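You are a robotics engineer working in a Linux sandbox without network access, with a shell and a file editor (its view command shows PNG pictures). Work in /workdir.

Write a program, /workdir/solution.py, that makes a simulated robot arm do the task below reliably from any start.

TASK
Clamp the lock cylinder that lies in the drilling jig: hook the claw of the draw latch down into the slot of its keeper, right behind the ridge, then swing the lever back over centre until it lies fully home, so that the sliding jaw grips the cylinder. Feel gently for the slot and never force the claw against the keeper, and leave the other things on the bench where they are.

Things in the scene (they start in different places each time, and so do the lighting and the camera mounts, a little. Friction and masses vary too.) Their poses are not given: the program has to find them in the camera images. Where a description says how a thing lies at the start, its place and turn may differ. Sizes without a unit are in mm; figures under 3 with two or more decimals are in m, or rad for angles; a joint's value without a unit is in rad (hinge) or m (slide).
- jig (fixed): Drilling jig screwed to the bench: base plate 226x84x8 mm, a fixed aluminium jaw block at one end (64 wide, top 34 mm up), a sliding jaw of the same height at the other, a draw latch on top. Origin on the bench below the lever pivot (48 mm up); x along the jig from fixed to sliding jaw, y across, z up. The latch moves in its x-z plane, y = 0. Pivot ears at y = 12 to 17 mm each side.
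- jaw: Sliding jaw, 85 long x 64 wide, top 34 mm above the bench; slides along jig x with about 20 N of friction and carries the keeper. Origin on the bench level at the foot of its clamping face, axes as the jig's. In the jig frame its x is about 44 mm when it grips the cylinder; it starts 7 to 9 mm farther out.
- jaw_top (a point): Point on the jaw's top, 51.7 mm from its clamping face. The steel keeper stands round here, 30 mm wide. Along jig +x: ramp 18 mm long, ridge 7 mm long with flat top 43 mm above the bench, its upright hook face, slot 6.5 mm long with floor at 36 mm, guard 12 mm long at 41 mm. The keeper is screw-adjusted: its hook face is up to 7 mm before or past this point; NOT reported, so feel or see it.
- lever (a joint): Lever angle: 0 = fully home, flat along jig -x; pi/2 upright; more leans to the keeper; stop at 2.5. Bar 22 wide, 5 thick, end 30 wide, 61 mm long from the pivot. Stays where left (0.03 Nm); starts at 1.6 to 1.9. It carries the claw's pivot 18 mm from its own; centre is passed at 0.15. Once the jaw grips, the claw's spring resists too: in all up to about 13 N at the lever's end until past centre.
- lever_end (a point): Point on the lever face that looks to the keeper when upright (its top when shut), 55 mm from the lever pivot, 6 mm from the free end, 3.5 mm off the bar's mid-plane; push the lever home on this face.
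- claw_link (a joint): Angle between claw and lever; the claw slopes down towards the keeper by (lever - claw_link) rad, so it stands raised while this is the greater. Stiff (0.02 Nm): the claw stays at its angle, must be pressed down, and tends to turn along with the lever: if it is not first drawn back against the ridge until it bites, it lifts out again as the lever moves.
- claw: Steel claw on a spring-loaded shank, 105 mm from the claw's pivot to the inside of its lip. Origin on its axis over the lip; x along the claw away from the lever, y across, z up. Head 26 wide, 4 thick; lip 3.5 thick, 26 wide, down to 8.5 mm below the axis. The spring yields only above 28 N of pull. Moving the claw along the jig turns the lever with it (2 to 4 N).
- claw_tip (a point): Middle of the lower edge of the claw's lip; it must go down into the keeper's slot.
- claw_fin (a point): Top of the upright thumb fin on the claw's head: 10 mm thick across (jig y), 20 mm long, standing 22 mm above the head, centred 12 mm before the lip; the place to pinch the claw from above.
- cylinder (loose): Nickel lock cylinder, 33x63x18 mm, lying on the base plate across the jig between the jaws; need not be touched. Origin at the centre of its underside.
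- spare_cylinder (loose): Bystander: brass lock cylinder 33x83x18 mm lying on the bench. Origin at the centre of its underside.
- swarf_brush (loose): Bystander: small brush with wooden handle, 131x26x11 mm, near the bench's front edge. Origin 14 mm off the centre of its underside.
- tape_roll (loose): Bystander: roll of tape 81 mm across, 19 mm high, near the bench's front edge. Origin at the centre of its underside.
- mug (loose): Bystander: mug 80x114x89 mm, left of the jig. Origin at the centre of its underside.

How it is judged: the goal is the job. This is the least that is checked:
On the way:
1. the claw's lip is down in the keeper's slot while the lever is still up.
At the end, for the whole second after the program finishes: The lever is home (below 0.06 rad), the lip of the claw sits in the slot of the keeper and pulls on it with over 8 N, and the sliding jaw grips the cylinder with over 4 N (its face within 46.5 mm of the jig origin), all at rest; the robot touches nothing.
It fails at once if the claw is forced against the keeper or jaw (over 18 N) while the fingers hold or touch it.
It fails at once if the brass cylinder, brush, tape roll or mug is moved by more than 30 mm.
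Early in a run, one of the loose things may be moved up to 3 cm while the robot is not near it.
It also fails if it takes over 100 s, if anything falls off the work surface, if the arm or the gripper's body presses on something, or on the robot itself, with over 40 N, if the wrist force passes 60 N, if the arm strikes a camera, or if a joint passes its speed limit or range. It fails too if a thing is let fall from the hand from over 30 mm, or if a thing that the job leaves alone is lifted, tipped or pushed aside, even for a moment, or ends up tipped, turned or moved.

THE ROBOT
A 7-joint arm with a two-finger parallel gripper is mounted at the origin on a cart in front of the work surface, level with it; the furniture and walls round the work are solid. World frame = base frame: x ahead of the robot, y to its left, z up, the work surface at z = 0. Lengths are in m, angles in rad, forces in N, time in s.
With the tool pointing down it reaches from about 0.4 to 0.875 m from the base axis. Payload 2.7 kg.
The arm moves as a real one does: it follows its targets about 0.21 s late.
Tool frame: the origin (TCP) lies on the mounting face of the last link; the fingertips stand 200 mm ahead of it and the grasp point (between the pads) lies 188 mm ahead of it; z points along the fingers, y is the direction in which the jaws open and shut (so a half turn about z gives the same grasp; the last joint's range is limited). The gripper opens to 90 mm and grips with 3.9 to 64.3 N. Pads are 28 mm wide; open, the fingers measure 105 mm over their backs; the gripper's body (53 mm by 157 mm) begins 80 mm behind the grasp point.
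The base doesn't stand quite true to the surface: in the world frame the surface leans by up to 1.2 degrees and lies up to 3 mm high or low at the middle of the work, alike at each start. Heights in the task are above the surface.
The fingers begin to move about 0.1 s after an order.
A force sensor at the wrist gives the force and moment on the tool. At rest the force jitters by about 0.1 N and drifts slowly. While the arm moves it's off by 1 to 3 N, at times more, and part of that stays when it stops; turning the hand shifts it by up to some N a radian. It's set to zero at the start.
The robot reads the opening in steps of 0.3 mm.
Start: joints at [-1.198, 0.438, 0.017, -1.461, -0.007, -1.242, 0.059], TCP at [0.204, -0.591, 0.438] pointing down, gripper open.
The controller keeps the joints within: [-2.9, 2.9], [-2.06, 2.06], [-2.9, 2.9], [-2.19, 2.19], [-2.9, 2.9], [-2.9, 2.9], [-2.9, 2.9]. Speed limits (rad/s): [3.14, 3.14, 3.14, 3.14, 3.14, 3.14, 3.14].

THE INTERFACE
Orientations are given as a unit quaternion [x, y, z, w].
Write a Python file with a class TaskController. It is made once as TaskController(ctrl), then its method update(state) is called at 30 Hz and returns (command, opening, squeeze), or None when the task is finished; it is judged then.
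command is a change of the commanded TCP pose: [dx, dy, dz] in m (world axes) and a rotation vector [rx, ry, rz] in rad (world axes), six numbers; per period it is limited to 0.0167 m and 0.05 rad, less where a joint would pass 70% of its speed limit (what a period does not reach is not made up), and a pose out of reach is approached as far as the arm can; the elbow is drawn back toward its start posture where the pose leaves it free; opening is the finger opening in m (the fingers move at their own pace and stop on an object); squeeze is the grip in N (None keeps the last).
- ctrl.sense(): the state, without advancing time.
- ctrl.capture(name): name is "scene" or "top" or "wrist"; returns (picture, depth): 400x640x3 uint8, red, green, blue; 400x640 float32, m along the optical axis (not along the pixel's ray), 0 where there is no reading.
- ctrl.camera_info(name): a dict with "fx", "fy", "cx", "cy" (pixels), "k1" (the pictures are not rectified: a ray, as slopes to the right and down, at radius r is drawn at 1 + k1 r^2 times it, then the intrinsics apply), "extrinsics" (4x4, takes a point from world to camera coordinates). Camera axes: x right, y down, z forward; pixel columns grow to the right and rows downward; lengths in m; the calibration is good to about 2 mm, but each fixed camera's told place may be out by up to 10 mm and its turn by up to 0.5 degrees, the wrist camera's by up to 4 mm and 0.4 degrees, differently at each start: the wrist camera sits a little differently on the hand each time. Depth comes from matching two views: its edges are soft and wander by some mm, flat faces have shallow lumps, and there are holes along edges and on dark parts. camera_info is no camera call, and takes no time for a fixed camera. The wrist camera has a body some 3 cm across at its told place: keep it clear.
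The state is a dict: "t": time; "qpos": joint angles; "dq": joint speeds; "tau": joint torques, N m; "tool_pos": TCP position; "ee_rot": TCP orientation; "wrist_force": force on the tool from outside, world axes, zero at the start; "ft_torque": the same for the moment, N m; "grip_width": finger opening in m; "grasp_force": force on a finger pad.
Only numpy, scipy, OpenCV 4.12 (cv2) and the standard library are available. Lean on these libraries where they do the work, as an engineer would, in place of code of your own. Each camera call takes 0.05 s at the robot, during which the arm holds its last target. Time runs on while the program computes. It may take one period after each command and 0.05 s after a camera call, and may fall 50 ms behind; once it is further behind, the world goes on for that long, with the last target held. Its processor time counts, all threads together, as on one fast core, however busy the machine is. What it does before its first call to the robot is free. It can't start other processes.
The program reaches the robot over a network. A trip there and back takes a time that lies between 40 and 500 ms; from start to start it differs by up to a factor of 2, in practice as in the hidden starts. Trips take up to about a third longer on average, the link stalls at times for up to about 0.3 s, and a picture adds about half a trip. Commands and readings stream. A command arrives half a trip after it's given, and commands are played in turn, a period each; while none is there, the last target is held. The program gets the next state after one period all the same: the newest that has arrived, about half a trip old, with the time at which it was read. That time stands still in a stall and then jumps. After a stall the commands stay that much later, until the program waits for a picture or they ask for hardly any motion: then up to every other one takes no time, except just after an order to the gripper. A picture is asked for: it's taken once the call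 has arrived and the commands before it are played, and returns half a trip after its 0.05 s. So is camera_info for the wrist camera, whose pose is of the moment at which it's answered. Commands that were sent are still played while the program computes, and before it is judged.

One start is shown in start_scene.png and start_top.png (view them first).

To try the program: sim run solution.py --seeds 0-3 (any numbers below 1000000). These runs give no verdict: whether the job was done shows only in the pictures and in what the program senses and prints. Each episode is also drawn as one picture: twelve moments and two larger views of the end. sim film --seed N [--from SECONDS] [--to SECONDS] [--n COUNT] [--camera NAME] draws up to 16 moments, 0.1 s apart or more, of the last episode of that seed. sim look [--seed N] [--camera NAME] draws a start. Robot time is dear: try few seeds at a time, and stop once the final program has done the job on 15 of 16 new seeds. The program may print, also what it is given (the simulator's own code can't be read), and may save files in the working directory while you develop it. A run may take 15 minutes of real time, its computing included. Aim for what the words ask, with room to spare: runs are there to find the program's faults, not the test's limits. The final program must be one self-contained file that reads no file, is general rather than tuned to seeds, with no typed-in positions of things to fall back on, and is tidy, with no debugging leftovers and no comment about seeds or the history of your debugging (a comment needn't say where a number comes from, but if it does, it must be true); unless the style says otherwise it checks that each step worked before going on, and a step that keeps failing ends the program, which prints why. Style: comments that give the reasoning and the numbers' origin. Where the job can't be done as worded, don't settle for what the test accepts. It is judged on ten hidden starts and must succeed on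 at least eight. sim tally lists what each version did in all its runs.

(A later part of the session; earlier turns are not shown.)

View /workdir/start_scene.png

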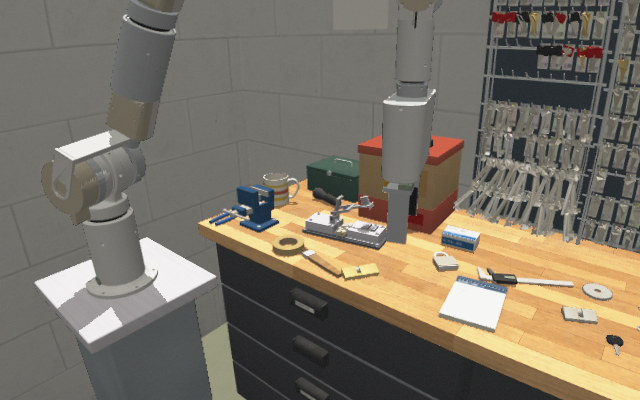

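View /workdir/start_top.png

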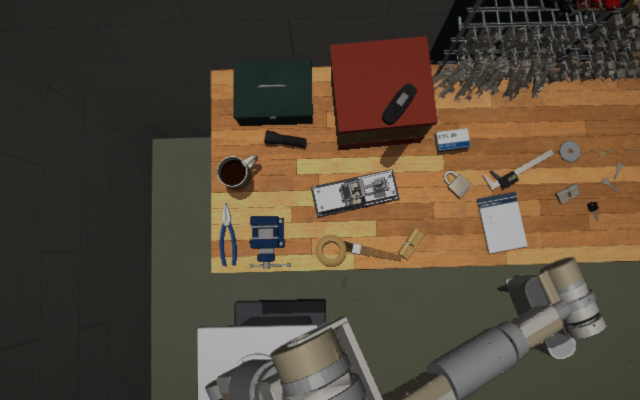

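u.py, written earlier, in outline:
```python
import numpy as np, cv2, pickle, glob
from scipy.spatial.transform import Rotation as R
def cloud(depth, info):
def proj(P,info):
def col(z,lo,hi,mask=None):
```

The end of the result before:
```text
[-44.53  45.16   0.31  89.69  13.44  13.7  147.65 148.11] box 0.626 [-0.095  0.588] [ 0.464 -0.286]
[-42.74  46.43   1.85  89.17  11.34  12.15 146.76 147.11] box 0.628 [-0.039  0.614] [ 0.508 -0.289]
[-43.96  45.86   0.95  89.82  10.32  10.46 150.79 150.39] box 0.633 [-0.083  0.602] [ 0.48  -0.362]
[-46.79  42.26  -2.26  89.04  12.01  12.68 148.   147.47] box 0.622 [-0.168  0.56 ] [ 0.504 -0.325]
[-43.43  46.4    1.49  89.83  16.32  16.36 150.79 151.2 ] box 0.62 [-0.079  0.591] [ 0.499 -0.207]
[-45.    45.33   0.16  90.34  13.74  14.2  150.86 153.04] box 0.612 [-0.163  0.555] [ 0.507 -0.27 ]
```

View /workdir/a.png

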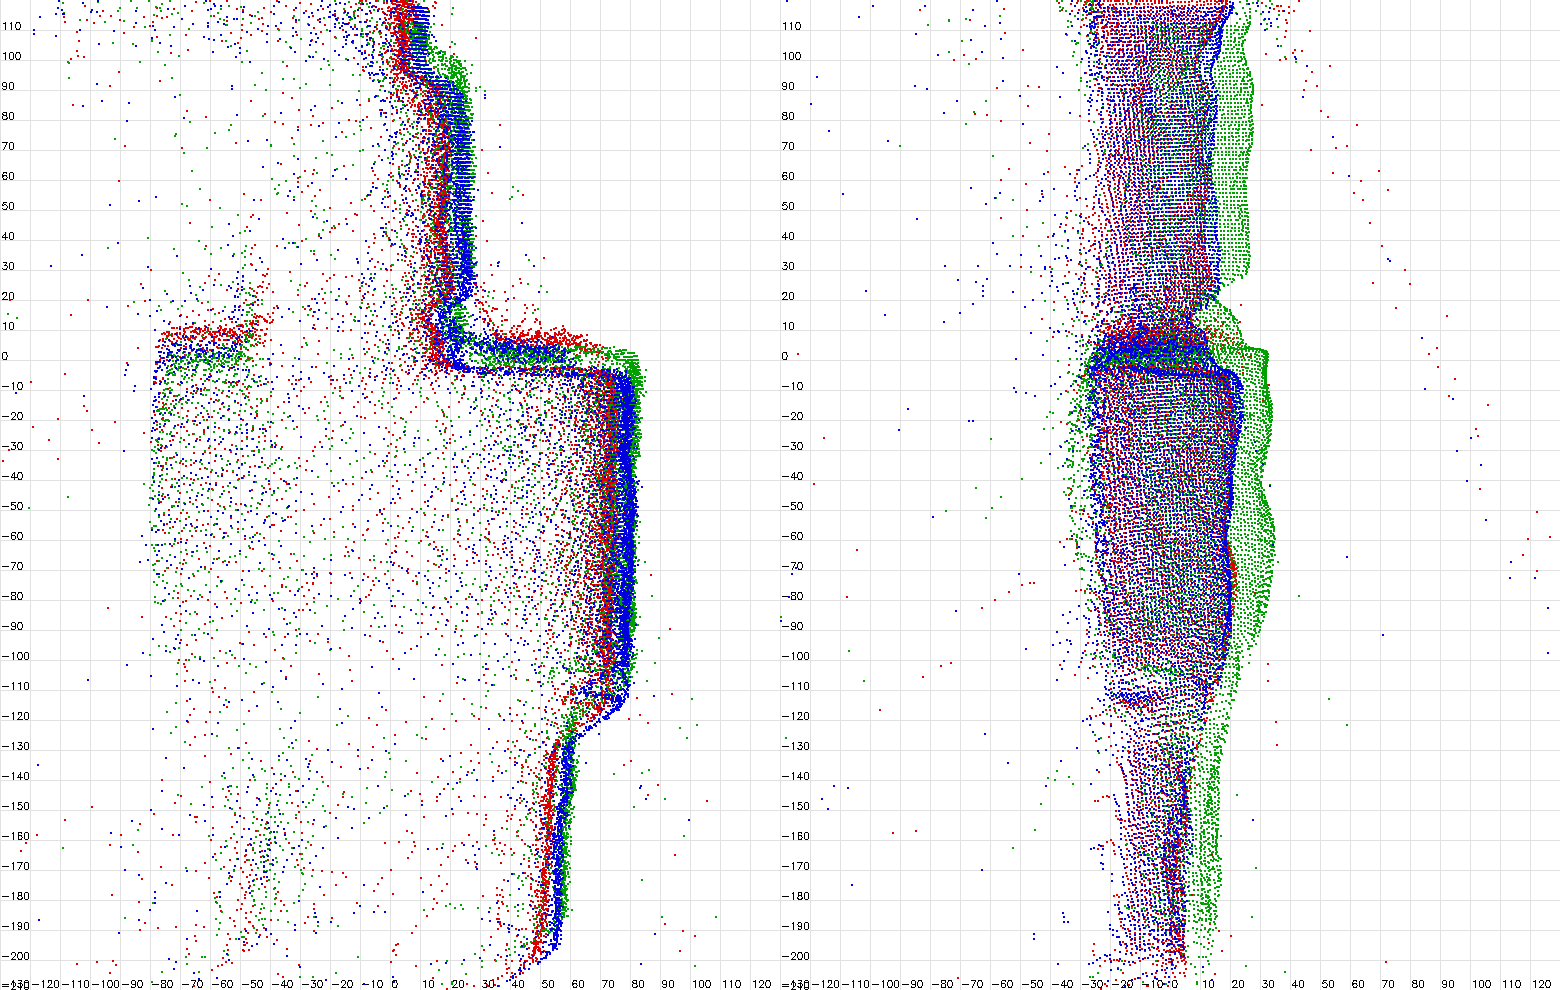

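```bash
cd /workdir; cat > vis.py <<'E'
import numpy as np, cv2
from scipy.optimize import least_squares
from scipy.spatial.transform import Rotation as R
def rays_of(info):
    u,v=np.meshgrid(np.arange(640.),np.arange(400.))
    K=np.array([[info['fx'],0,info['cx']],[0,info['fy'],info['cy']],[0,0,1]])
    xy=cv2.undistortPoints(np.stack([u,v],-1).reshape(-1,1,2),K,np.array([info['k1'],0,0,0])).reshape(400,640,2)
    return np.dstack([xy,np.ones((400,640))])
def rect(x0,x1,z0,z1): return np.array([[x0,z0],[x1,z0],[x1,z1],[x0,z1]],float)
def turn(a): return np.array([[np.cos(a),-np.sin(a)],[np.sin(a),np.cos(a)]])
def pin(l): return np.array([-18*np.cos(l),48+18*np.sin(l)])
D=dict(rear=-74,face=11,p0=-78,hd0=80,hd1=108.5,ht=2,f0=83,f1=103,ft=24,tab=30,cb0=43,cb1=53,lend=61,jl=85)
def parts(jaw,hook,lever,slope,D=D):
    P=[(rect(D['p0'],D['p0']+226,0,8),-42,42),(rect(D['rear'],D['face'],8,34),-32,32),(rect(jaw,jaw+D['jl'],8,34),-32,32),(rect(13,46,8,22),-31,31),
       (np.array([[-25,34],[0,34],[0,43],[-7,43]])+[hook,0],-15,15),(rect(hook,hook+D['tab'],34,36),-15,15),(rect(hook+6.5,hook+18.5,34,41),-15,15),
       (rect(-7,7,34,54),12,17),(rect(-7,7,34,54),-17,-12)]
    for r,a,b in((rect(0,54,-2.5,2.5),-11,11),(rect(54,D['lend'],-3.5,3.5),-15,15)):
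        P.append((r@turn(np.pi-lever).T+[0,48],a,b))
    for r,a,b in((rect(0,45,-2,2),18,22),(rect(0,45,-2,2),-22,-18),(rect(D['cb0'],D['cb1'],-4,4),-22,22),(rect(26,45,-5,5),-5,5),(rect(50,80,-2.5,2.5),-3,3),
       (rect(D['hd0'],D['hd1'],-2,D['ht']),-13,13),(rect(105,108.5,-8.5,0),-13,13),(rect(D['f0'],D['f1'],0,D['ft']),-5,5)):
        P.append((r@turn(-slope).T+pin(lever),a,b))
    return P
def render(o,d,P):
    dx,dy,dz=[np.ascontiguousarray(d[...,i],np.float32) for i in range(3)]
    out=np.float32(-o[2])/dz
    for poly,y0,y1 in P:
        a=np.float32(y0-o[1])/dy;b=np.float32(y1-o[1])/dy; near=np.minimum(a,b);far=np.maximum(a,b)
        for p,q in zip(poly,np.roll(poly,-1,0)):
            n=np.float32([q[1]-p[1],p[0]-q[0]]); den=n[0]*dx+n[1]*dz; t=np.float32(n@(p-o[[0,2]]))/den
            near=np.where(den<0,np.maximum(near,t),near); far=np.where(den>0,np.minimum(far,t),far)
        out=np.where((near<far)&(near<out),near,out)
    return out
E
cat > v5.py <<'E'
from u import *
from vis import *
import sys,time
np.seterr(all='ignore')
def eye(L):
    k=(L[:,2]>155)&(L[:,2]<185)&(abs(L[:,0])<7)
    yl=np.median(L[k&(abs(L[:,1]+45)<8),1]); yr=np.median(L[k&(abs(L[:,1]-45)<8),1]); y0=(yl+yr)/2
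    k=(L[:,2]>125)&(L[:,2]<170)
    x=np.median(L[k&(abs(abs(L[:,1]-y0)-51)<2)&(L[:,0]>3),0])
    z=np.median(L[(abs(L[:,2]-149)<7)&(abs(abs(L[:,1]-y0)-46.3)<.7)&(abs(L[:,0])<8),2])
    return np.array([x-13.5,y0,z-149.5])
ims=[]
for f,init in zip(sorted(glob.glob('data/p1*')),([-13,10,1.7,-.3,100],[-34,-3,1.74,-.5,96])):
  V,log,b=pickle.load(open(f,'rb')); rays=rays_of(V[0][1]); row=[]
  for i,((im,dp),info,st) in enumerate(V):
    Rt=R.from_quat(st['ee_rot']).as_matrix(); T=np.linalg.inv(info['extrinsics']); o=T[:3,3]*1e3; d=rays@T[:3,:3].T; dp=dp*1e3
    L=(o+d*dp[...,None]-st['tool_pos']*1e3)@Rt
    if i==0: off=eye(L[dp>0])
    if i in(1,2,5): print('eye',eye(L[dp>0]).round(2))
    if i==3: continue
    o=o-Rt@off; W=o+d*dp[...,None]
    ok=(dp>0)&(abs(W[...,2])<15)&(np.linalg.norm(W[...,:2]-b[1]*1e3,axis=-1)<200)
    Q=W[ok][::5]; A=np.c_[Q[:,:2]-b[1]*1e3,np.ones(len(Q))]; m=np.ones(len(Q),bool)
    for t in (5,3,2,1.5,1.5): c=np.linalg.lstsq(A[m],Q[m,2],rcond=None)[0]; m=abs(A@c-Q[:,2])<t
    ez=np.r_[-c[:2],1]; ez/=np.linalg.norm(ez); ex=np.r_[b[2],0]; ex-=ez*(ex@ez); B=np.c_[ex,np.cross(ez,ex),ez]; c0=np.r_[b[1]*1e3,c[2]]
    o=(o-c0)@B; d=d@B
    G=o+d*((34-o[2])/d[...,2])[...,None]; k=(abs(G[...,0])<140)&(abs(G[...,1])<60); x,y,w,h=cv2.boundingRect(k.astype(np.uint8)); sl=np.s_[y:y+h,x:x+w]
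    hand=(dp>0)&(L[...,2]<203)&((abs(L[...,1])>st['grip_width']*500-5)&(abs(L[...,0])<20)&(abs(L[...,1])<80)|(L[...,2]<115))
    hand=cv2.dilate(cv2.morphologyEx(hand.astype(np.uint8),cv2.MORPH_OPEN,np.ones((3,3))),np.ones((9,9)))>0
    good=((dp>0)&~hand)[sl]
    def model(p,sig=1.3):
        Z=R.from_euler('z',p[2]/100).as_matrix()
        return cv2.GaussianBlur(render((o-[p[0],p[1],0])@Z,d[sl]@Z,parts(p[3],p[4],p[5]/40,p[6]/100)),(0,0),sig)
    def res(p): return (model(p)-dp[sl])[good]
    def jac(p): return np.stack([(res(p+e*.6)-res(p-e*.6))/1.2 for e in np.eye(7)],1)
    t=time.time()
    p=np.array([init[0],init[1],0,52,init[4],init[2]*40,init[3]*100.])
    p=least_squares(res,p,jac,loss='cauchy',f_scale=8,max_nfev=12).x
    p=least_squares(res,p,jac,loss='cauchy',f_scale=3,max_nfev=12).x
    print(i,(c*[1e3,1e3,1]).round(1),p.round(1),'hook',(p[0]+p[4]).round(1),[np.log1p(((model(p,s)-dp[sl])[good]/3)**2).mean().round(3) for s in(.5,.8,1.1,1.5,2)],round(time.time()-t,1))
    if i in (1,2,5):
        r=np.hstack([col(model(p),dp[sl][good].max()-170,dp[sl][good].max()),col(model(p)-dp[sl],-8,8,good)]) if i!=5 else np.rot90(col(model(p)-dp[sl],-8,8,good))
        row.append(cv2.resize(np.pad(r,((0,max(0,330-r.shape[0])),(0,0),(0,0)))[:330],None,fx=2,fy=2,interpolation=0))
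  ims.append(np.hstack(row))
w=max(i.shape[1] for i in ims); cv2.imwrite('a.png',np.vstack([np.pad(i,((0,0),(0,w-i.shape[1]),(0,0))) for i in ims]))
E
python3 v5.py
```

View /workdir/a.png

```text
0 [ 6.4 -0.4  2.5] [-17.8   7.2   3.5  53.  105.2  71.6 -33.5] hook 87.5 [np.float32(0.427), np.float32(0.382), np.float32(0.359), np.float32(0.362), np.float32(0.41)] 1.2
eye [-1.31 -2.25 -1.79]
1 [ 5.6 -1.8  1.9] [-16.1   6.6   3.3  51.8 104.6  71.1 -33.8] hook 88.5 [np.float32(0.42), np.float32(0.393), np.float32(0.38), np.float32(0.386), np.float32(0.428)] 2.3
eye [-1.08 -2.28 -2.02]
2 [ 6.3 -2.2  2.2] [-15.5   7.2   2.7  52.2 105.6  66.6 -31.4] hook 90.1 [np.float32(0.416), np.float32(0.378), np.float32(0.359), np.float32(0.364), np.float32(0.411)] 2.3
4 [ 1.4 -2.1  1.4] [-13.9   6.7   2.8  52.  105.   70.9 -34.2] hook 91.1 [np.float32(0.4), np.float32(0.388), np.float32(0.383), np.float32(0.393), np.float32(0.43)] 1.7
eye [-1.18 -2.3  -1.83]
5 [ 7.7 -6.9  2.2] [-14.8   8.8   3.4  51.9 105.4  70.5 -32.4] hook 90.6 [np.float32(0.377), np.float32(0.363), np.float32(0.357), np.float32(0.368), np.float32(0.415)] 2.6
0 [ 9.8 -5.   3.2] [-33.8   1.5  -1.8  54.   97.6  71.6 -49.4] hook 63.8 [np.float32(0.448), np.float32(0.406), np.float32(0.378), np.float32(0.372), np.float32(0.408)] 2.0
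eye [-1.62  1.78 -2.48]
1 [10.1 -4.   2.3] [-35.9   1.5  -2.   54.2  98.9  72.3 -49. ] hook 63.0 [np.float32(0.442), np.float32(0.412), np.float32(0.393), np.float32(0.391), np.float32(0.423)] 2.4
eye [-1.76  1.82 -2.49]
2 [10.6 -4.3  2.6] [-35.2   1.1  -1.3  54.6  98.7  68.1 -45.2] hook 63.4 [np.float32(0.34), np.float32(0.312), np.float32(0.296), np.float32(0.296), np.float32(0.325)] 2.1
4 [4.2 2.  2.4] [-34.8   0.5  -2.2  53.9  98.5  72.  -48.5] hook 63.8 [np.float32(0.391), np.float32(0.38), np.float32(0.376), np.float32(0.388), np.float32(0.428)] 2.2
eye [-1.74  1.89 -2.52]
5 [  5.4 -11.6   2.5] [-33.1   2.2  -1.6  53.8  98.3  71.1 -46.9] hook 65.2 [np.float32(0.393), np.float32(0.385), np.float32(0.386), np.float32(0.402), np.float32(0.445)] 2.2
```

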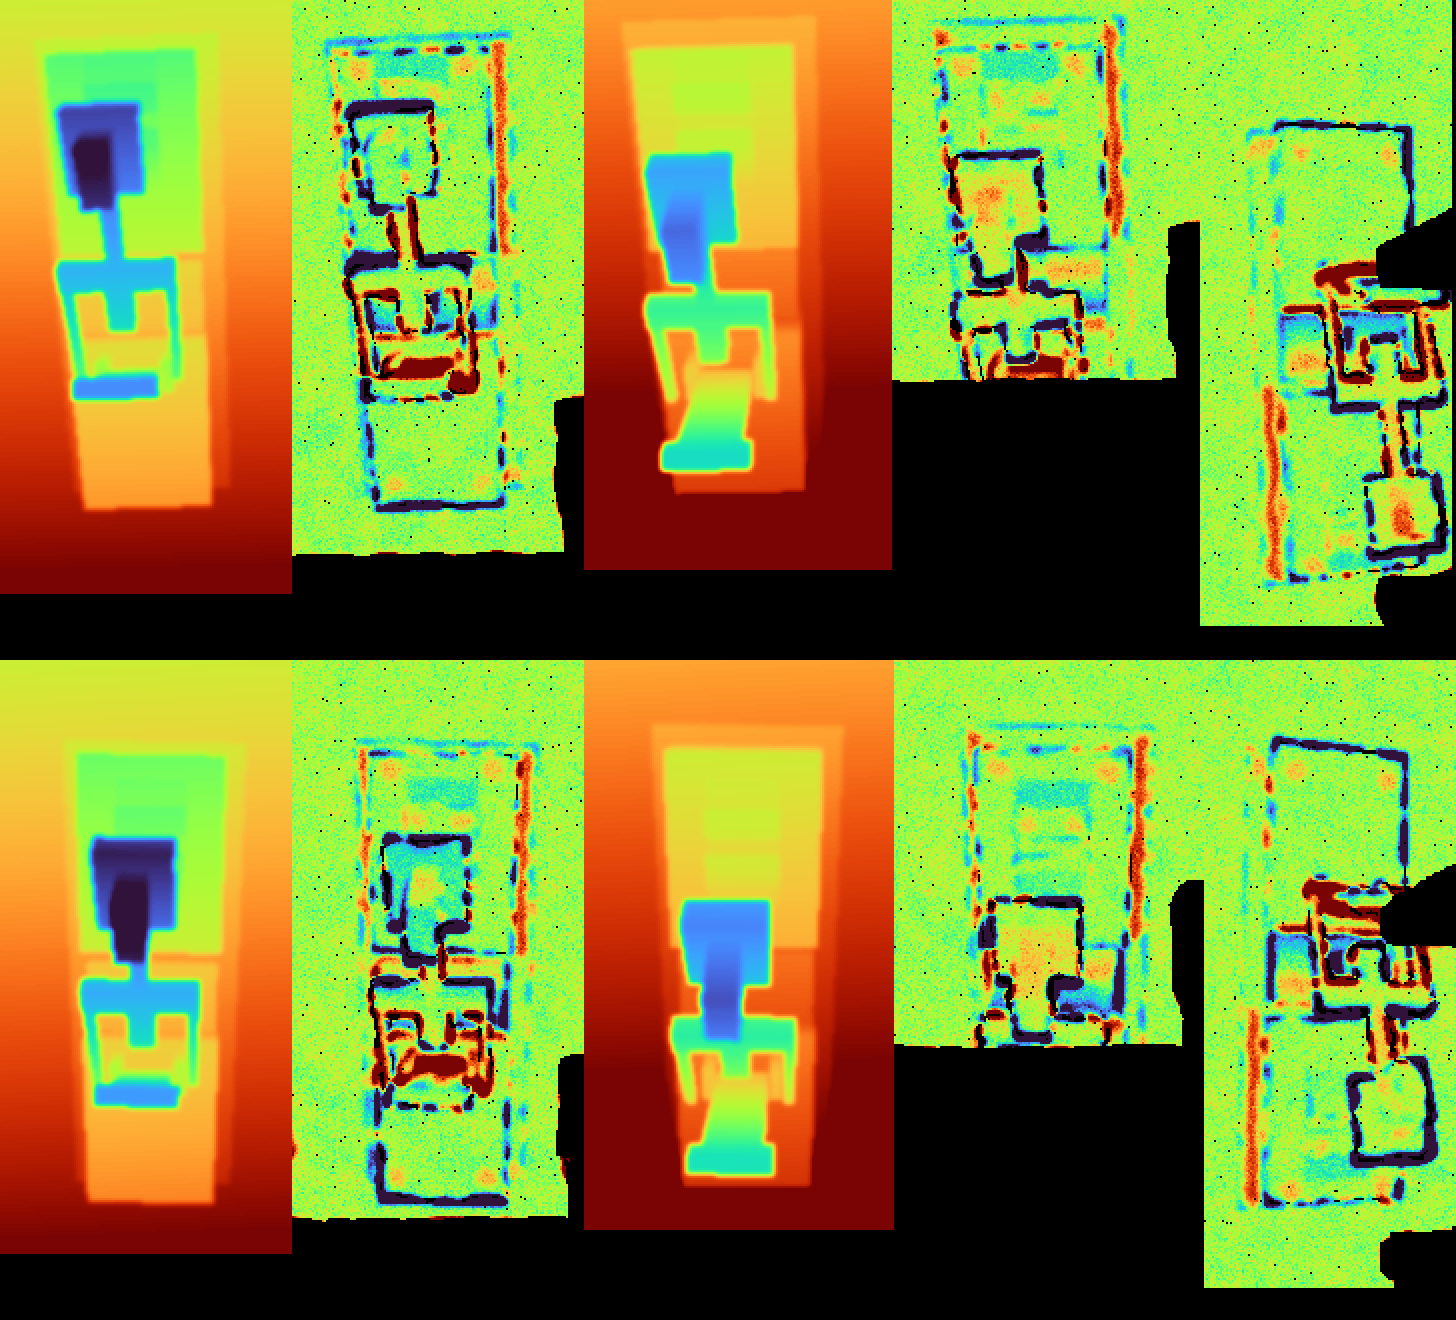

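```bash
cd /workdir; cat > cal.py <<'E'
from u import *
from vis import rays_of,rect,turn
from scipy.optimize import least_squares
import sys,time
np.seterr(all='ignore')
def eye(L):
    k=(L[:,2]>155)&(L[:,2]<185)&(abs(L[:,0])<7)
    yl=np.median(L[k&(abs(L[:,1]+45)<8),1]); yr=np.median(L[k&(abs(L[:,1]-45)<8),1]); y0=(yl+yr)/2
    k=(L[:,2]>125)&(L[:,2]<170)
    x=np.median(L[k&(abs(abs(L[:,1]-y0)-51)<2)&(L[:,0]>3),0])
    z=np.median(L[(abs(L[:,2]-149)<7)&(abs(abs(L[:,1]-y0)-46.3)<.7)&(abs(L[:,0])<8),2])
    return np.array([x-13.5,y0,z-149.5])
D0=dict(rear=-73,face=11,p0=-78,p1=146,hd0=81,hd1=107,ht=2,hw=13,f0=83,f1=103,ft=24,fw=5,tab=20,cb0=42,cb1=51,cbh=4,lend=61,lw=15,jl=85,jw=32,sw=4,sh=2.5,ry=20,sp0=25,spw=6,rail=13,ear=55,earl=7,lo=0,pinr=3,lt=3.5)
def parts(jaw,hook,lever,slope,D):
    pin=np.array([-18*np.cos(lever),48+18*np.sin(lever)])
    P=[(rect(D['p0'],D['p1'],0,8),-42,42),(rect(D['rear'],D['face'],8,34),-D['jw'],D['jw']),(rect(jaw,jaw+D['jl'],8,34),-D['jw'],D['jw']),(rect(13,46,8,22),-31,31),(rect(48,142,8,D['rail']),-39,39),
       (np.array([[-25,34],[0,34],[0,43],[-7,43]])+[hook,0],-15,15),(rect(hook,hook+D['tab'],34,36),-15,15),(rect(hook+6.5,hook+18.5,34,41),-15,15),
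       (rect(-D['earl'],D['earl'],34,D['ear']),12,17),(rect(-D['earl'],D['earl'],34,D['ear']),-17,-12)]
    for r,a,b in((rect(0,54,-2.5,2.5),-11,11),(rect(54,D['lend'],-D['lt'],D['lt']),-D['lw'],D['lw']),(rect(18-D['pinr'],18+D['pinr'],-D['pinr'],D['pinr']),-22,22)):
        P.append((r@turn(np.pi-lever-D['lo']/50).T+[0,48],a,b))
    y=D['ry']
    for r,a,b in((rect(0,45,-2,2),y-2,y+2),(rect(0,45,-2,2),-y-2,-y+2),(rect(D['cb0'],D['cb1'],-D['cbh'],D['cbh']),-y-2,y+2),(rect(D['sp0'],45,-D['spw'],D['spw']),-D['spw'],D['spw']),(rect(45,85,-D['sh'],D['sh']),-D['sw'],D['sw']),
       (rect(D['hd0'],D['hd1'],-2,D['ht']),-D['hw'],D['hw']),(rect(D['hd1']-3.5,D['hd1'],-8.5,0),-D['hw'],D['hw']),(rect(D['f0'],D['f1'],0,D['ft']),-D['fw'],D['fw'])):
        P.append((r@turn(-slope).T+pin,a,b))
    return P
def prep(view,off,c2,a2,rays):
    (im,dp),info,st=view
    Rt=R.from_quat(st['ee_rot']).as_matrix(); T=np.linalg.inv(info['extrinsics']); o=T[:3,3]*1e3; d=rays@T[:3,:3].T; dp=dp*1e3
    L=(o+d*dp[...,None]-st['tool_pos']*1e3)@Rt
    if off is None: return eye(L[dp>0])
    o=o-Rt@off; W=o+d*dp[...,None]
    ok=(dp>0)&(abs(W[...,2])<15)&(np.linalg.norm(W[...,:2]-c2,axis=-1)<200)
    Q=W[ok][::5]; A=np.c_[Q[:,:2]-c2,np.ones(len(Q))]; m=np.ones(len(Q),bool)
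    for t in (5,3,2,1.5,1.5): c=np.linalg.lstsq(A[m],Q[m,2],rcond=None)[0]; m=abs(A@c-Q[:,2])<t
    ez=np.r_[-c[:2],1]; ez/=np.linalg.norm(ez); ex=np.r_[a2,0]; ex-=ez*(ex@ez); B=np.c_[ex,np.cross(ez,ex),ez]; c0=np.r_[c2,c[2]]
    o=(o-c0)@B; d=d@B
    G=o+d*((34-o[2])/d[...,2])[...,None]; k=(abs(G[...,0])<140)&(abs(G[...,1])<60); x,y,w,h=cv2.boundingRect(k.astype(np.uint8)); sl=np.s_[y:y+h,x:x+w]
    hand=(dp>0)&(L[...,2]<203)&((abs(L[...,1])>st['grip_width']*500-5)&(abs(L[...,0])<20)&(abs(L[...,1])<80)|(L[...,2]<115))
    hand=cv2.dilate(cv2.morphologyEx(hand.astype(np.uint8),cv2.MORPH_OPEN,np.ones((3,3))),np.ones((9,9)))>0
    return o,d[sl].astype(np.float32),dp[sl],((dp>0)&~hand)[sl]
def render(o,d,P):
    dx,dy,dz=[np.ascontiguousarray(d[...,i],np.float32) for i in range(3)]
    out=np.float32(-o[2])/dz
    for poly,y0,y1 in P:
        a=np.float32(y0-o[1])/dy;b=np.float32(y1-o[1])/dy; near=np.minimum(a,b);far=np.maximum(a,b)
        for p,q in zip(poly,np.roll(poly,-1,0)):
            n=np.float32([q[1]-p[1],p[0]-q[0]]); den=n[0]*dx+n[1]*dz; t=np.float32(n@(p-o[[0,2]]))/den
            near=np.where(den<0,np.maximum(near,t),near); far=np.where(den>0,np.minimum(far,t),far)
        out=np.where((near<far)&(near<out),near,out)
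    return out
if __name__=='__main__':
  VS=[];X=[]
  for f,init in zip(sorted(glob.glob('data/p1*')),([-15.5,7,3.2,52,105,71,-33.5],[-34.5,1.3,-1.8,54,98.5,72,-48.5])):
    V,log,b=pickle.load(open(f,'rb')); rays=rays_of(V[0][1]); off=prep(V[0],None,0,0,rays)
    for i in (1,2,4,5): VS.append((len(X),prep(V[i],off,b[1]*1e3,b[2],rays)))
    X.append(np.array(init,float))
  K=list(D0); x=np.r_[[D0[k] for k in K],X[0][2:],X[1][2:],np.concatenate([X[s][:2] for s,_ in VS])]; n=len(K)
  def one(x,j):
    s,(o,d,dp,good)=VS[j]; q=x[n+5*s:n+5*s+5]; xy=x[n+10+2*j:n+12+2*j]; Z=R.from_euler('z',q[0]/100).as_matrix()
    return cv2.GaussianBlur(render((o-[*xy,0])@Z,d@Z.astype(np.float32),parts(q[1],q[2],q[3]/40,q[4]/100,dict(zip(K,x)))),(0,0),1.1)-dp
  def res(x): return np.concatenate([one(x,j)[VS[j][1][3]] for j in range(len(VS))])
  from multiprocessing import Pool
  def colm(a): x,e=a; return ((res(x+e*.5)-res(x-e*.5))).astype(np.float32)
  with Pool(4) as pool:
   for it in range(12):
    r=res(x); J=np.stack(pool.map(colm,[(x,e) for e in np.eye(len(x))]),1)
    w=1/(1+(r/8)**2); H=(J*w[:,None]).T@J; x=x-1.3*np.linalg.solve(H+50*np.eye(len(x)),J.T@(w*r)); print(np.log1p((r/3)**2).mean())
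  print({k:round(float(v),1) for k,v in zip(K,x)}); print(x[n:].round(1))
  cv2.imwrite('a.png',cv2.resize(np.hstack([np.pad(a,((0,330-a.shape[0]),(0,0),(0,0))) for a in [(lambda a:a if j%4<2 else np.rot90(a))(col(one(x,j),-12,12,VS[j][1][3]))[:330] for j in (0,1,3,4,5,7)]]),None,fx=2,fy=2,interpolation=0))
E
time OMP_NUM_THREADS=1 python3 cal.py
```

View /workdir/a.png

```text
0.39432135
0.3078278
0.2780253
0.2689533
0.26529232
0.26568237
0.26564887
0.26569515
0.2657514
0.26589206
0.2661886
0.2662684
{'rear': -72.4, 'face': 12.2, 'p0': -77.6, 'p1': 146.5, 'hd0': 81.6, 'hd1': 107.2, 'ht': 0.9, 'hw': 12.9, 'f0': 83.7, 'f1': 103.2, 'ft': 21.9, 'fw': 4.9, 'tab': 18.0, 'cb0': 42.5, 'cb1': 51.6, 'cbh': 4.0, 'lend': 58.9, 'lw': 14.3, 'jl': 83.5, 'jw': 31.5, 'sw': 4.1, 'sh': 0.8, 'ry': 19.9, 'sp0': 26.3, 'spw': 4.9, 'rail': 12.5, 'ear': 52.9, 'earl': 8.2, 'lo': 1.3, 'pinr': 5.1, 'lt': 3.7}
[  3.   53.  105.5  70.2 -34.4  -1.9  54.6  98.   70.6 -48.3 -16.2   6.7
 -15.3   6.9 -14.    6.6 -14.9   8.7 -35.3   1.5 -33.9   1.6 -34.4   0.4
 -32.9   2.3]

real	0m39.197s
user	2m7.690s
sys	0m1.988s
```

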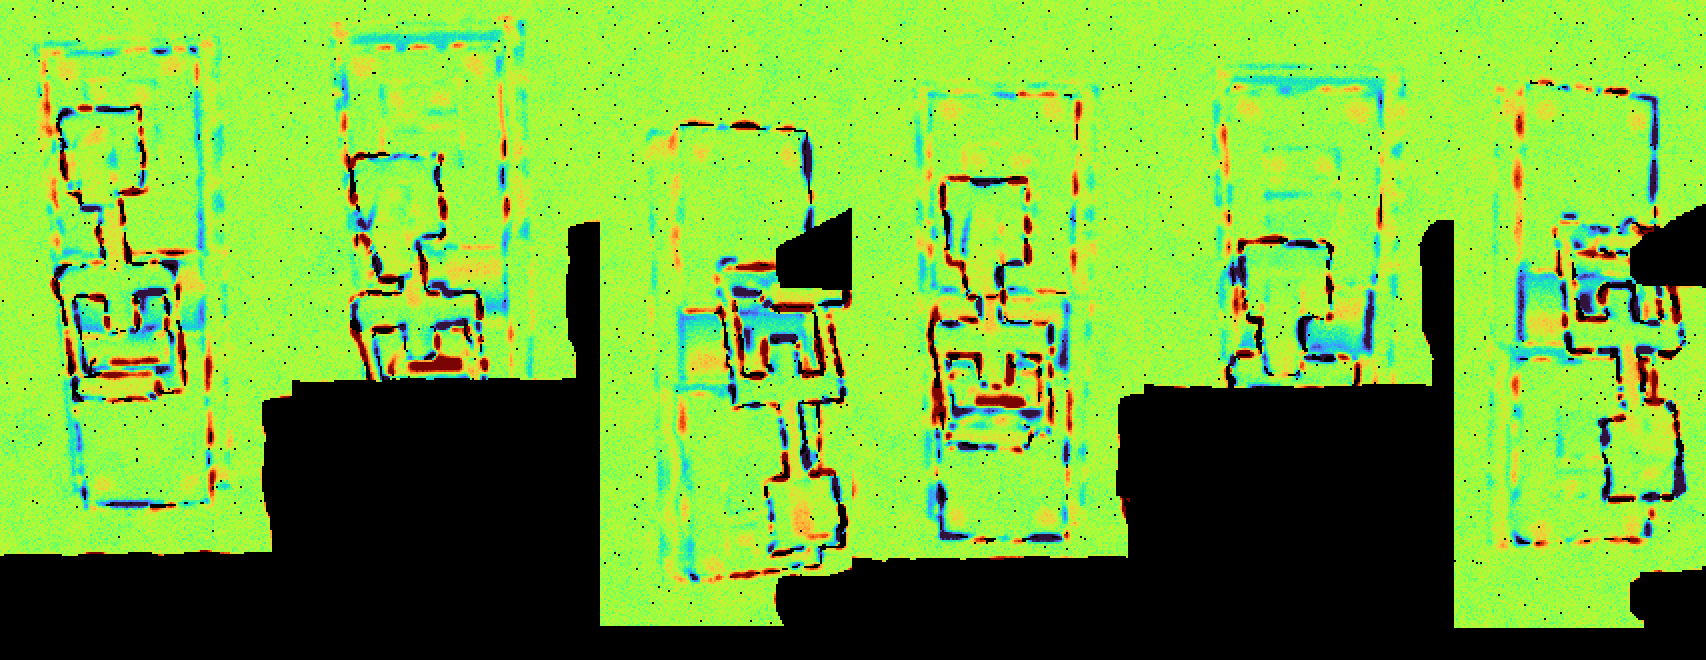

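```bash
cd /workdir; cat > part_a.py <<'E'
from dataclasses import dataclass, replace

import cv2
import numpy as np
from scipy import ndimage
from scipy.optimize import least_squares
from scipy.spatial.transform import Rotation

RATE = 30.0

# ---- The latch, in the jig frame (from the task's description unless noted).
LEVER_PIVOT = np.array([0.0, 48.0])
CRANK = 18.0                 # lever pivot to claw pivot
LEVER_STOP = 2.5
LEVER_HOME = 0.06
JAW_TOP = 34.0
JAW_OPEN = 52.0              # 44 when gripping, and it starts 7 to 9 farther out
HOOK_ON_JAW = 51.7           # middle of the keeper's +-7 adjustment
RIDGE_TOP, GUARD_TOP, SLOT_FLOOR = 43.0, 41.0, 36.0
SLOT_LENGTH, LIP_THICKNESS = 6.5, 3.5
# Points on the claw as (along it from its pivot, up). The lengths are those that
# best fit the depth pictures, 1 mm short of the described ones.
LIP = np.array([105.7, -8.5])        # middle of the lip's lower edge
FIN_X = 93.5

# ---- The hand (from the robot's description).
TIP_AHEAD = 200.0            # TCP to fingertips
PAD_HALF_WIDTH = 14.0
BODY_HALF_LENGTH = 78.5
BODY_ABOVE_TIPS = 92.0
FULLY_OPEN = 90.0
# Two faces of the fingers that the wrist camera sees, in the tool frame: their
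# side, and the step at the top of the pads. Means of depth readings over starts.
FINGER_SIDE_X, PAD_STEP_Z = 13.5, 149.5


class StepFailed(Exception):
    """A step of the job did not work; the message says why."""


# ------------------------------------------------------------------ geometry

def turn(angle):
    """Rotation in the jig's x-z plane, from +x towards +z."""
    c, s = np.cos(angle), np.sin(angle)
    return np.array([[c, -s], [s, c]])


def on_lever(lever, along, off=0.0):
    """(x, z) of a point `along` the lever and `off` its mid-plane, to the pushed face."""
    return LEVER_PIVOT + turn(-lever) @ [-along, off]


def on_claw(lever, slope, point):
    """(x, z) of claw points; `slope` is positive when the claw slopes down."""
    return on_lever(lever, CRANK) + np.asarray(point) @ turn(-slope).T


def latch_angles(lip):
    """Lever angle and claw slope that put the lip at (x, z), or as near as they can."""
    return least_squares(lambda a: on_claw(*a, LIP) - lip, [1.7, 0.1],
                         bounds=([0.6, -1.5], [LEVER_STOP - 0.05, 0.6])).x


@dataclass(frozen=True)
class Frame:
    """A frame given in the world: its axes as columns, and its origin."""
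    axes: np.ndarray
    origin: np.ndarray

    def local(self, points):
        return (points - self.origin) @ self.axes

    def world(self, points):
        return points @ self.axes.T + self.origin

    def moved(self, x, y, yaw):
        spin = Rotation.from_euler("z", yaw).as_matrix()
        return Frame(self.axes @ spin, self.world(np.array([x, y, 0.0])))


@dataclass(frozen=True)
class Jig:
    """Where the jig is and how its moving parts stand."""
    frame: Frame
    jaw: float = JAW_OPEN                    # x of the sliding jaw's face
    hook: float = JAW_OPEN + HOOK_ON_JAW     # x of the keeper's hook face
    lever: float = 1.75
    slope: float = -0.4
    stretch: float = 0.0                     # how far the claw's spring has yielded

    @property
    def lip(self):
        return on_claw(self.lever, self.slope, LIP + [self.stretch, 0.0])

    def nudged(self, names, amounts):
        """A copy with the named unknowns changed, each by about `amount` mm at its part."""
        step = {n: a / MM_PER_UNIT.get(n, 1.0) for n, a in zip(names, amounts)}
        frame = self.frame.moved(*(step.pop(n, 0.0) for n in POSE))
        return replace(self, frame=frame, **{n: getattr(self, n) + a for n, a in step.items()})


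POSE = ("x", "y", "yaw")
MM_PER_UNIT = {"yaw": 100.0, "lever": 50.0, "slope": 100.0}     # lever arms of the angles


def rect(x0, x1, z0, z1):
    return np.array([[x0, z0], [x1, z0], [x1, z1], [x0, z1]], float)


def jig_solids(jig):
    """The jig as convex prisms: (anticlockwise x-z outline, least y, greatest y).

    Sizes that the task leaves out were fitted to wrist-camera depth pictures. So
    were the outlines of the jaws and the claw, which look about 0.5 mm small all round.
    """
    def lever(*box):
        return rect(*box) @ turn(np.pi - jig.lever - 0.025).T + LEVER_PIVOT

    def claw(*box, out=0.0):
        return on_claw(jig.lever, jig.slope, rect(*box) + [out, 0.0])

    hook, out = jig.hook, jig.stretch
    ridge = np.array([[-25, JAW_TOP], [0, JAW_TOP], [0, RIDGE_TOP], [-7, RIDGE_TOP]])
    centred = [
        (rect(-78, 147, 0, 8), 42),                                   # base plate
        (rect(48, 138, 8, 12.5), 39),                                 # guide rails
        (rect(-72.5, 12, 8, JAW_TOP), 31.5),                          # fixed jaw
        (rect(13, 46, 8, 22), 31),                                    # cylinder
        (rect(jig.jaw, jig.jaw + 83.5, 8, JAW_TOP), 31.5),            # sliding jaw
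        (ridge + [hook, 0], 15),                                      # keeper: ramp and ridge,
        (rect(hook, hook + SLOT_LENGTH, JAW_TOP, SLOT_FLOOR), 15),    # slot
        (rect(hook + SLOT_LENGTH, hook + 18.5, JAW_TOP, GUARD_TOP), 15),   # and guard
        (lever(0, 54, -2.5, 2.5), 11),                                # lever bar,
        (lever(54, 59.5, -3.5, 3.5), 14.5),                           # its end
        (lever(13, 23, -5, 5), 22),                                   # and the claw's pivot
        (claw(42.5, 51.5, -4, 4), 22),                                # claw: yoke,
        (claw(26, 45, -5, 5), 5),                                     # spring,
        (claw(45, 85 + out, -2, 1), 4),                               # shank,
        (claw(81.5, 107.3, -2, 1, out=out), 13),                      # head,
        (claw(104, 107.3, -8.5, 0, out=out), 13),                     # lip
        (claw(83.7, 103.3, 0, 22, out=out), 5),                       # and fin
    ]
    paired = [(rect(-8, 8, JAW_TOP, 53), 12, 17),                     # pivot ears
              (claw(0, 45, -2, 2), 18, 22)]                           # yoke's side rods
    return ([(outline, -half, half) for outline, half in centred] + paired
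            + [(outline, -far, -near) for outline, near, far in paired])


# ---------------------------------------------------------------- perception

def pixel_rays(info, shape):
    """Each pixel's ray in camera axes, scaled to unit depth."""
    pixels = np.dstack(np.meshgrid(np.arange(shape[1]), np.arange(shape[0]))).astype(np.float32)
    matrix = np.array([[info["fx"], 0, info["cx"]], [0, info["fy"], info["cy"]], [0, 0, 1]])
    slopes = cv2.undistortPoints(pixels.reshape(-1, 1, 2), matrix, np.array([info["k1"], 0, 0, 0]))
    return np.dstack([slopes.reshape(*shape, 2), np.ones(shape, np.float32)])


class View:
    """One depth picture with its camera's place in the world."""

    def __init__(self, depth, info):
        pose = np.linalg.inv(info["extrinsics"])
        self.info = info
        self.camera = Frame(pose[:3, :3], 1000 * pose[:3, 3])
        self.rays = pixel_rays(info, depth.shape)
        self.depth = 1000 * depth
        self.valid = depth > 0

    def points(self):
        return self.camera.world(self.rays * self.depth[..., None])

    def window(self, points, pad):
        """The slice of the picture that holds these world points."""
        seen = self.camera.local(points)
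        slopes = seen[:, :2] / seen[:, 2:]
        slopes *= 1 + self.info["k1"] * (slopes ** 2).sum(1, keepdims=True)
        pixels = slopes * [self.info["fx"], self.info["fy"]] + [self.info["cx"], self.info["cy"]]
        u0, v0 = np.maximum(pixels.min(0) - pad, 0).astype(int)
        u1, v1 = np.maximum(pixels.max(0) + pad + 1, 0).astype(int)
        return np.s_[v0:v1, u0:u1]

    def render(self, jig):
        """The depth picture that `jig` would give; inf where only the bench is seen."""
        depth = np.full(self.depth.shape, np.inf, np.float32)
        eye = jig.frame.local(self.camera.origin)
        to_jig = (self.camera.axes.T @ jig.frame.axes).astype(np.float32)
        for outline, y0, y1 in jig_solids(jig):
            corners = np.vstack([np.insert(outline, 1, y, axis=1) for y in (y0, y1)])
            window = self.window(jig.frame.world(corners), 1)
            # A ray is inside a convex solid between its last entry and its first exit.
            edges = np.roll(outline, -1, axis=0) - outline
            normals = np.vstack([np.c_[edges[:, 1], np.zeros(len(edges)), -edges[:, 0]],
                                 [[0, -1, 0], [0, 1, 0]]]).astype(np.float32)
            gaps = (normals * (corners[[*range(len(edges)), 0, -1]] - eye)).sum(1)
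            closing = np.tensordot(normals @ to_jig.T, self.rays[window], (1, 2))
            with np.errstate(divide="ignore", invalid="ignore"):
                reach = gaps.astype(np.float32)[:, None, None] / closing
            entry = np.where(closing < 0, reach, 0).max(0)
            leave = np.where(closing > 0, reach, np.inf).min(0)
            depth[window] = np.where(entry < leave, np.minimum(entry, depth[window]), depth[window])
        return depth


def bench_frame(points, centre, heading):
    """A frame lying on the bench below `centre`, with x towards `heading`."""
    near = (np.linalg.norm(points[:, :2] - centre[:2], axis=1) < 200) & (abs(points[:, 2]) < 30)
    points = points[near][::5]
    if len(points) < 200:
        raise StepFailed("the bench is not in view")
    design = np.c_[points[:, :2] - centre[:2], np.ones(len(points))]
    level = np.median(points[:, 2])
    plane = least_squares(lambda p: design @ p - points[:, 2], [0, 0, level], lambda p: design,
                          loss="arctan", f_scale=2.5, x_scale="jac").x
    up = np.r_[-plane[:2], 1.0]
    up /= np.linalg.norm(up)
    across = np.cross(up, heading)
    across /= np.linalg.norm(across)
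    return Frame(np.c_[np.cross(across, up), across, up], np.r_[centre[:2], plane[2]])


def find_jig(view):
    """Rough jig frame from the top camera: the one raised 212 x 64 mm strip on the bench."""
    points = view.points()
    # The bench is taken where the arm can reach, 0.4 to 0.875 m from its base.
    radius = np.linalg.norm(points[..., :2], axis=2)
    in_reach = view.valid & (radius > 400) & (radius < 875) & (abs(points[..., 2]) < 30)
    bench = bench_frame(points[view.valid], np.median(points[in_reach], axis=0), [1, 0, 0])
    local = bench.local(points)
    # 20 mm is well under the jaws' tops and well over the depth noise.
    labels, _ = ndimage.label(ndimage.binary_closing(view.valid & (local[..., 2] > 20)))
    candidates = []
    for label in np.flatnonzero(np.bincount(labels.ravel()) > 500)[1:]:
        blob = local[(labels == label) & view.valid]
        centre = blob.mean(0)
        variances, directions = np.linalg.eigh(np.cov(blob[:, :2].T))
        width, length = np.sqrt(12 * variances)      # sides of an evenly filled rectangle
        misfit = abs(width - 64) + abs(length - 212) + abs(np.median(blob[:, 2]) - JAW_TOP)
        axis = directions[:, 1]
        # The raised claw makes the keeper's half the higher one.
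        if ((blob - centre)[:, :2] @ axis) @ (blob[:, 2] - centre[2]) < 0:
            axis = -axis
        candidates.append((misfit, *centre[:2], np.arctan2(axis[1], axis[0])))
    if not candidates or min(candidates)[0] > 60:
        raise StepFailed("no jig in the top camera's picture")
    # The jaws span x = -73 to 137, so their middle is 32 mm past the origin.
    return bench.moved(*min(candidates)[1:]).moved(-32.0, 0.0, 0.0)


def camera_error(points):
    """How far the wrist camera misplaces things near the open fingers (tool frame).

    Its told place is out by up to 4 mm, more than the 3 mm of play in the slot; the
    fingers, whose place is known, show by how much. `points` are in the tool frame.
    """
    x, y, z = points.T

    def median(values, where):
        if where.sum() < 10:
            raise StepFailed("the wrist camera does not see the fingers")
        return np.median(values[where])

    pads = (abs(z - 170) < 15) & (abs(x) < 7)
    mid = np.mean([median(y, pads & (abs(y - side * FULLY_OPEN / 2) < 8)) for side in (-1, 1)])
    behind_pad = abs(y - mid) - FULLY_OPEN / 2       # the pads are 3 mm thick
    side = median(x, (abs(z - 148) < 22) & (abs(behind_pad - 6) < 2) & (x > 3))
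    step = median(z, (abs(z - PAD_STEP_Z) < 7) & (abs(behind_pad - 1.3) < 0.7) & (abs(x) < 8))
    return np.array([side - FINGER_SIDE_X, mid, step - PAD_STEP_Z])


def correct_wrist_view(view, tool):
    """Shift the camera to its true place and blank the pixels that show the hand."""
    points = tool.local(view.points())
    error = camera_error(points[view.valid])
    view.camera = Frame(view.camera.axes, view.camera.origin - tool.axes @ error)
    x, y, z = np.moveaxis(abs(points - error), 2, 0)
    fingers = (z < TIP_AHEAD + 3) & (x < 20) & (abs(y - 55) < 15)
    body = (z < 115) & (x < 35) & (y < 85)
    hand = cv2.morphologyEx((view.valid & (fingers | body)).astype(np.uint8),
                            cv2.MORPH_OPEN, np.ones((3, 3)))
    view.valid &= cv2.dilate(hand, np.ones((13, 13))) == 0      # wider than the soft edges


class JigFitter:
    """Adjusts a Jig until its rendered depth matches the pictures."""

    def __init__(self, views, jig):
        points = np.vstack([view.points()[view.valid][::len(views)] for view in views])
        bench = bench_frame(points, jig.frame.origin, jig.frame.axes[:, 0])
        self.jig = replace(jig, frame=bench)
        self.views = []
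        # Room for the whole jig with its claw raised, and for the rough pose's error.
        room = np.array([[x, y, z] for x in (-90, 155) for y, z in
                         ((-55, 0), (55, 0), (-30, 110), (30, 110))], float)
        for view in views:
            window = view.window(bench.world(room), 0)
            down = view.rays[window] @ (view.camera.axes.T @ bench.axes[:, 2])
            floor = (-bench.local(view.camera.origin)[2] / down).astype(np.float32)
            self.views.append((view, window, floor))

    def residuals(self, jig):
        parts = []
        for view, window, floor in self.views:
            # The real pictures' edges are as soft as a blur of 1.1 pixels (fitted).
            model = cv2.GaussianBlur(np.minimum(view.render(jig)[window], floor), (0, 0), 1.1)
            parts.append((model - view.depth[window])[view.valid[window]])
        return np.concatenate(parts)

    def scan(self, name, reach, step):
        """Try one unknown over +-reach mm and keep the best: the fit itself is only local."""
        trials = [self.jig.nudged([name], [a]) for a in np.arange(-reach, reach + step / 2, step)]
        self.jig = min(trials, key=lambda jig: np.minimum(abs(self.residuals(jig)), 25).sum())

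    def refine(self, names):
        """Robust least squares: wandering edges give large errors that must count little."""
        def residuals(amounts):
            return self.residuals(self.jig.nudged(names, amounts))

        def jacobian(amounts):      # over a whole mm, about a pixel, or it sees only the raster
            return np.stack([residuals(amounts + e / 2) - residuals(amounts - e / 2)
                             for e in np.eye(len(names))], axis=1)

        fit = least_squares(residuals, np.zeros(len(names)), jacobian, loss="soft_l1",
                            f_scale=3.0, max_nfev=8, ftol=1e-3)
        self.jig = self.jig.nudged(names, fit.x)

    def misfit(self):
        """Share of the pixels that the model misses by over 10 mm."""
        return np.mean(abs(self.residuals(self.jig)) > 10)
E
cat > t1.py <<'E'
from part_a import *
import pickle,glob,time
for f in sorted(glob.glob('data/p0*')):
    d=pickle.load(open(f,'rb')); t=time.time(); fr=find_jig(View(d['top'][0][1],d['top'][1])); print(fr.origin.round(1),fr.axes[:,0].round(3),time.time()-t)
def wv(v):
    (im,dp),info,st=v; w=View(dp,info); correct_wrist_view(w,Frame(Rotation.from_quat(st['ee_rot']).as_matrix(),st['tool_pos']*1e3)); return w
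rng=np.random.default_rng(0)
for f in sorted(glob.glob('data/p1*')):
    V,log,b=pickle.load(open(f,'rb')); t=time.time(); W=[wv(V[i]) for i in (0,1,2,5)]; print(time.time()-t)
    ex=np.r_[b[2],0]; fr=Frame(np.c_[ex,np.cross([0,0,1],ex),[0,0,1]],np.r_[b[1]*1e3,0]).moved(-25,0,0)
    for k in range(3):
        t=time.time(); F=JigFitter(W[:1],Jig(fr.moved(*rng.uniform(-12,12,2),rng.uniform(-.04,.04))))
        for a in (('y',27,3),('x',27,3),('slope',60,4),('lever',12,2)): F.scan(*a)
        F.refine((*POSE,'jaw','lever','slope')); t1=time.time()-t;m=F.misfit()
        F=JigFitter(W[:3],F.jig); F.scan('hook',10,2); F.refine((*POSE,'jaw','hook','lever','slope')); j=F.jig
        print(j.frame.origin.round(1),j.frame.axes[:,0].round(3),np.round([j.jaw,j.hook,j.lever,j.slope,*j.lip,m,F.misfit(),t1,time.time()-t],2))
E
OMP_NUM_THREADS=1 python3 t1.py
```

```text
[ 461.8 -254.3    7.3] [ 0.061 -0.998  0.013] 0.09730696678161621
[ 518.9 -258.2    1.1] [-0.325 -0.946  0.015] 0.08870315551757812
[ 477.  -330.4    7.4] [ 0.11  -0.994  0.006] 0.07584214210510254
[ 501.  -292.4   -9. ] [ 0.088 -0.996  0.005] 0.07164645195007324
[ 498.5 -175.7    1.5] [-0.001 -1.     0.006] 0.07781744003295898
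[ 498.5 -239.8   -3.8] [ 0.265 -0.964  0.007] 0.07991433143615723
0.17783474922180176
[ 510.5 -310.2    2.6] [ 0.086 -0.996  0.002] [ 5.3200e+01  1.0594e+02  1.7500e+00 -3.4000e-01  1.0584e+02  9.2620e+01
  2.0000e-02  2.0000e-02  6.4000e-01  1.5700e+00]
[ 510.5 -310.1    2.6] [ 0.087 -0.996  0.002] [ 5.3330e+01  1.0594e+02  1.7600e+00 -3.3000e-01  1.0593e+02  9.2400e+01
  2.0000e-02  2.0000e-02  6.2000e-01  1.4200e+00]
[ 510.5 -310.1    2.6] [ 0.086 -0.996  0.002] [ 5.3290e+01  1.0600e+02  1.7500e+00 -3.4000e-01  1.0584e+02  9.2530e+01
  2.0000e-02  2.0000e-02  5.5000e-01  1.8000e+00]
0.1624593734741211
[ 518.9 -257.3    2.7] [-0.336 -0.942  0.   ] [ 5.4320e+01  9.7700e+01  1.7500e+00 -4.8000e-01  1.0077e+02  1.0721e+02
  2.0000e-02  3.0000e-02  5.3000e-01  1.3800e+00]
[ 519.  -256.8    2.7] [-0.334 -0.943  0.   ] [ 5.4870e+01  9.8150e+01  1.7600e+00 -4.8000e-01  1.0115e+02  1.0675e+02
  2.0000e-02  3.0000e-02  6.3000e-01  1.5200e+00]
[ 519.1 -256.5    2.7] [-0.335 -0.942  0.   ] [ 5.5260e+01  9.8500e+01  1.7700e+00 -4.7000e-01  1.0143e+02  1.0637e+02
  2.0000e-02  3.0000e-02  6.6000e-01  2.1400e+00]
```

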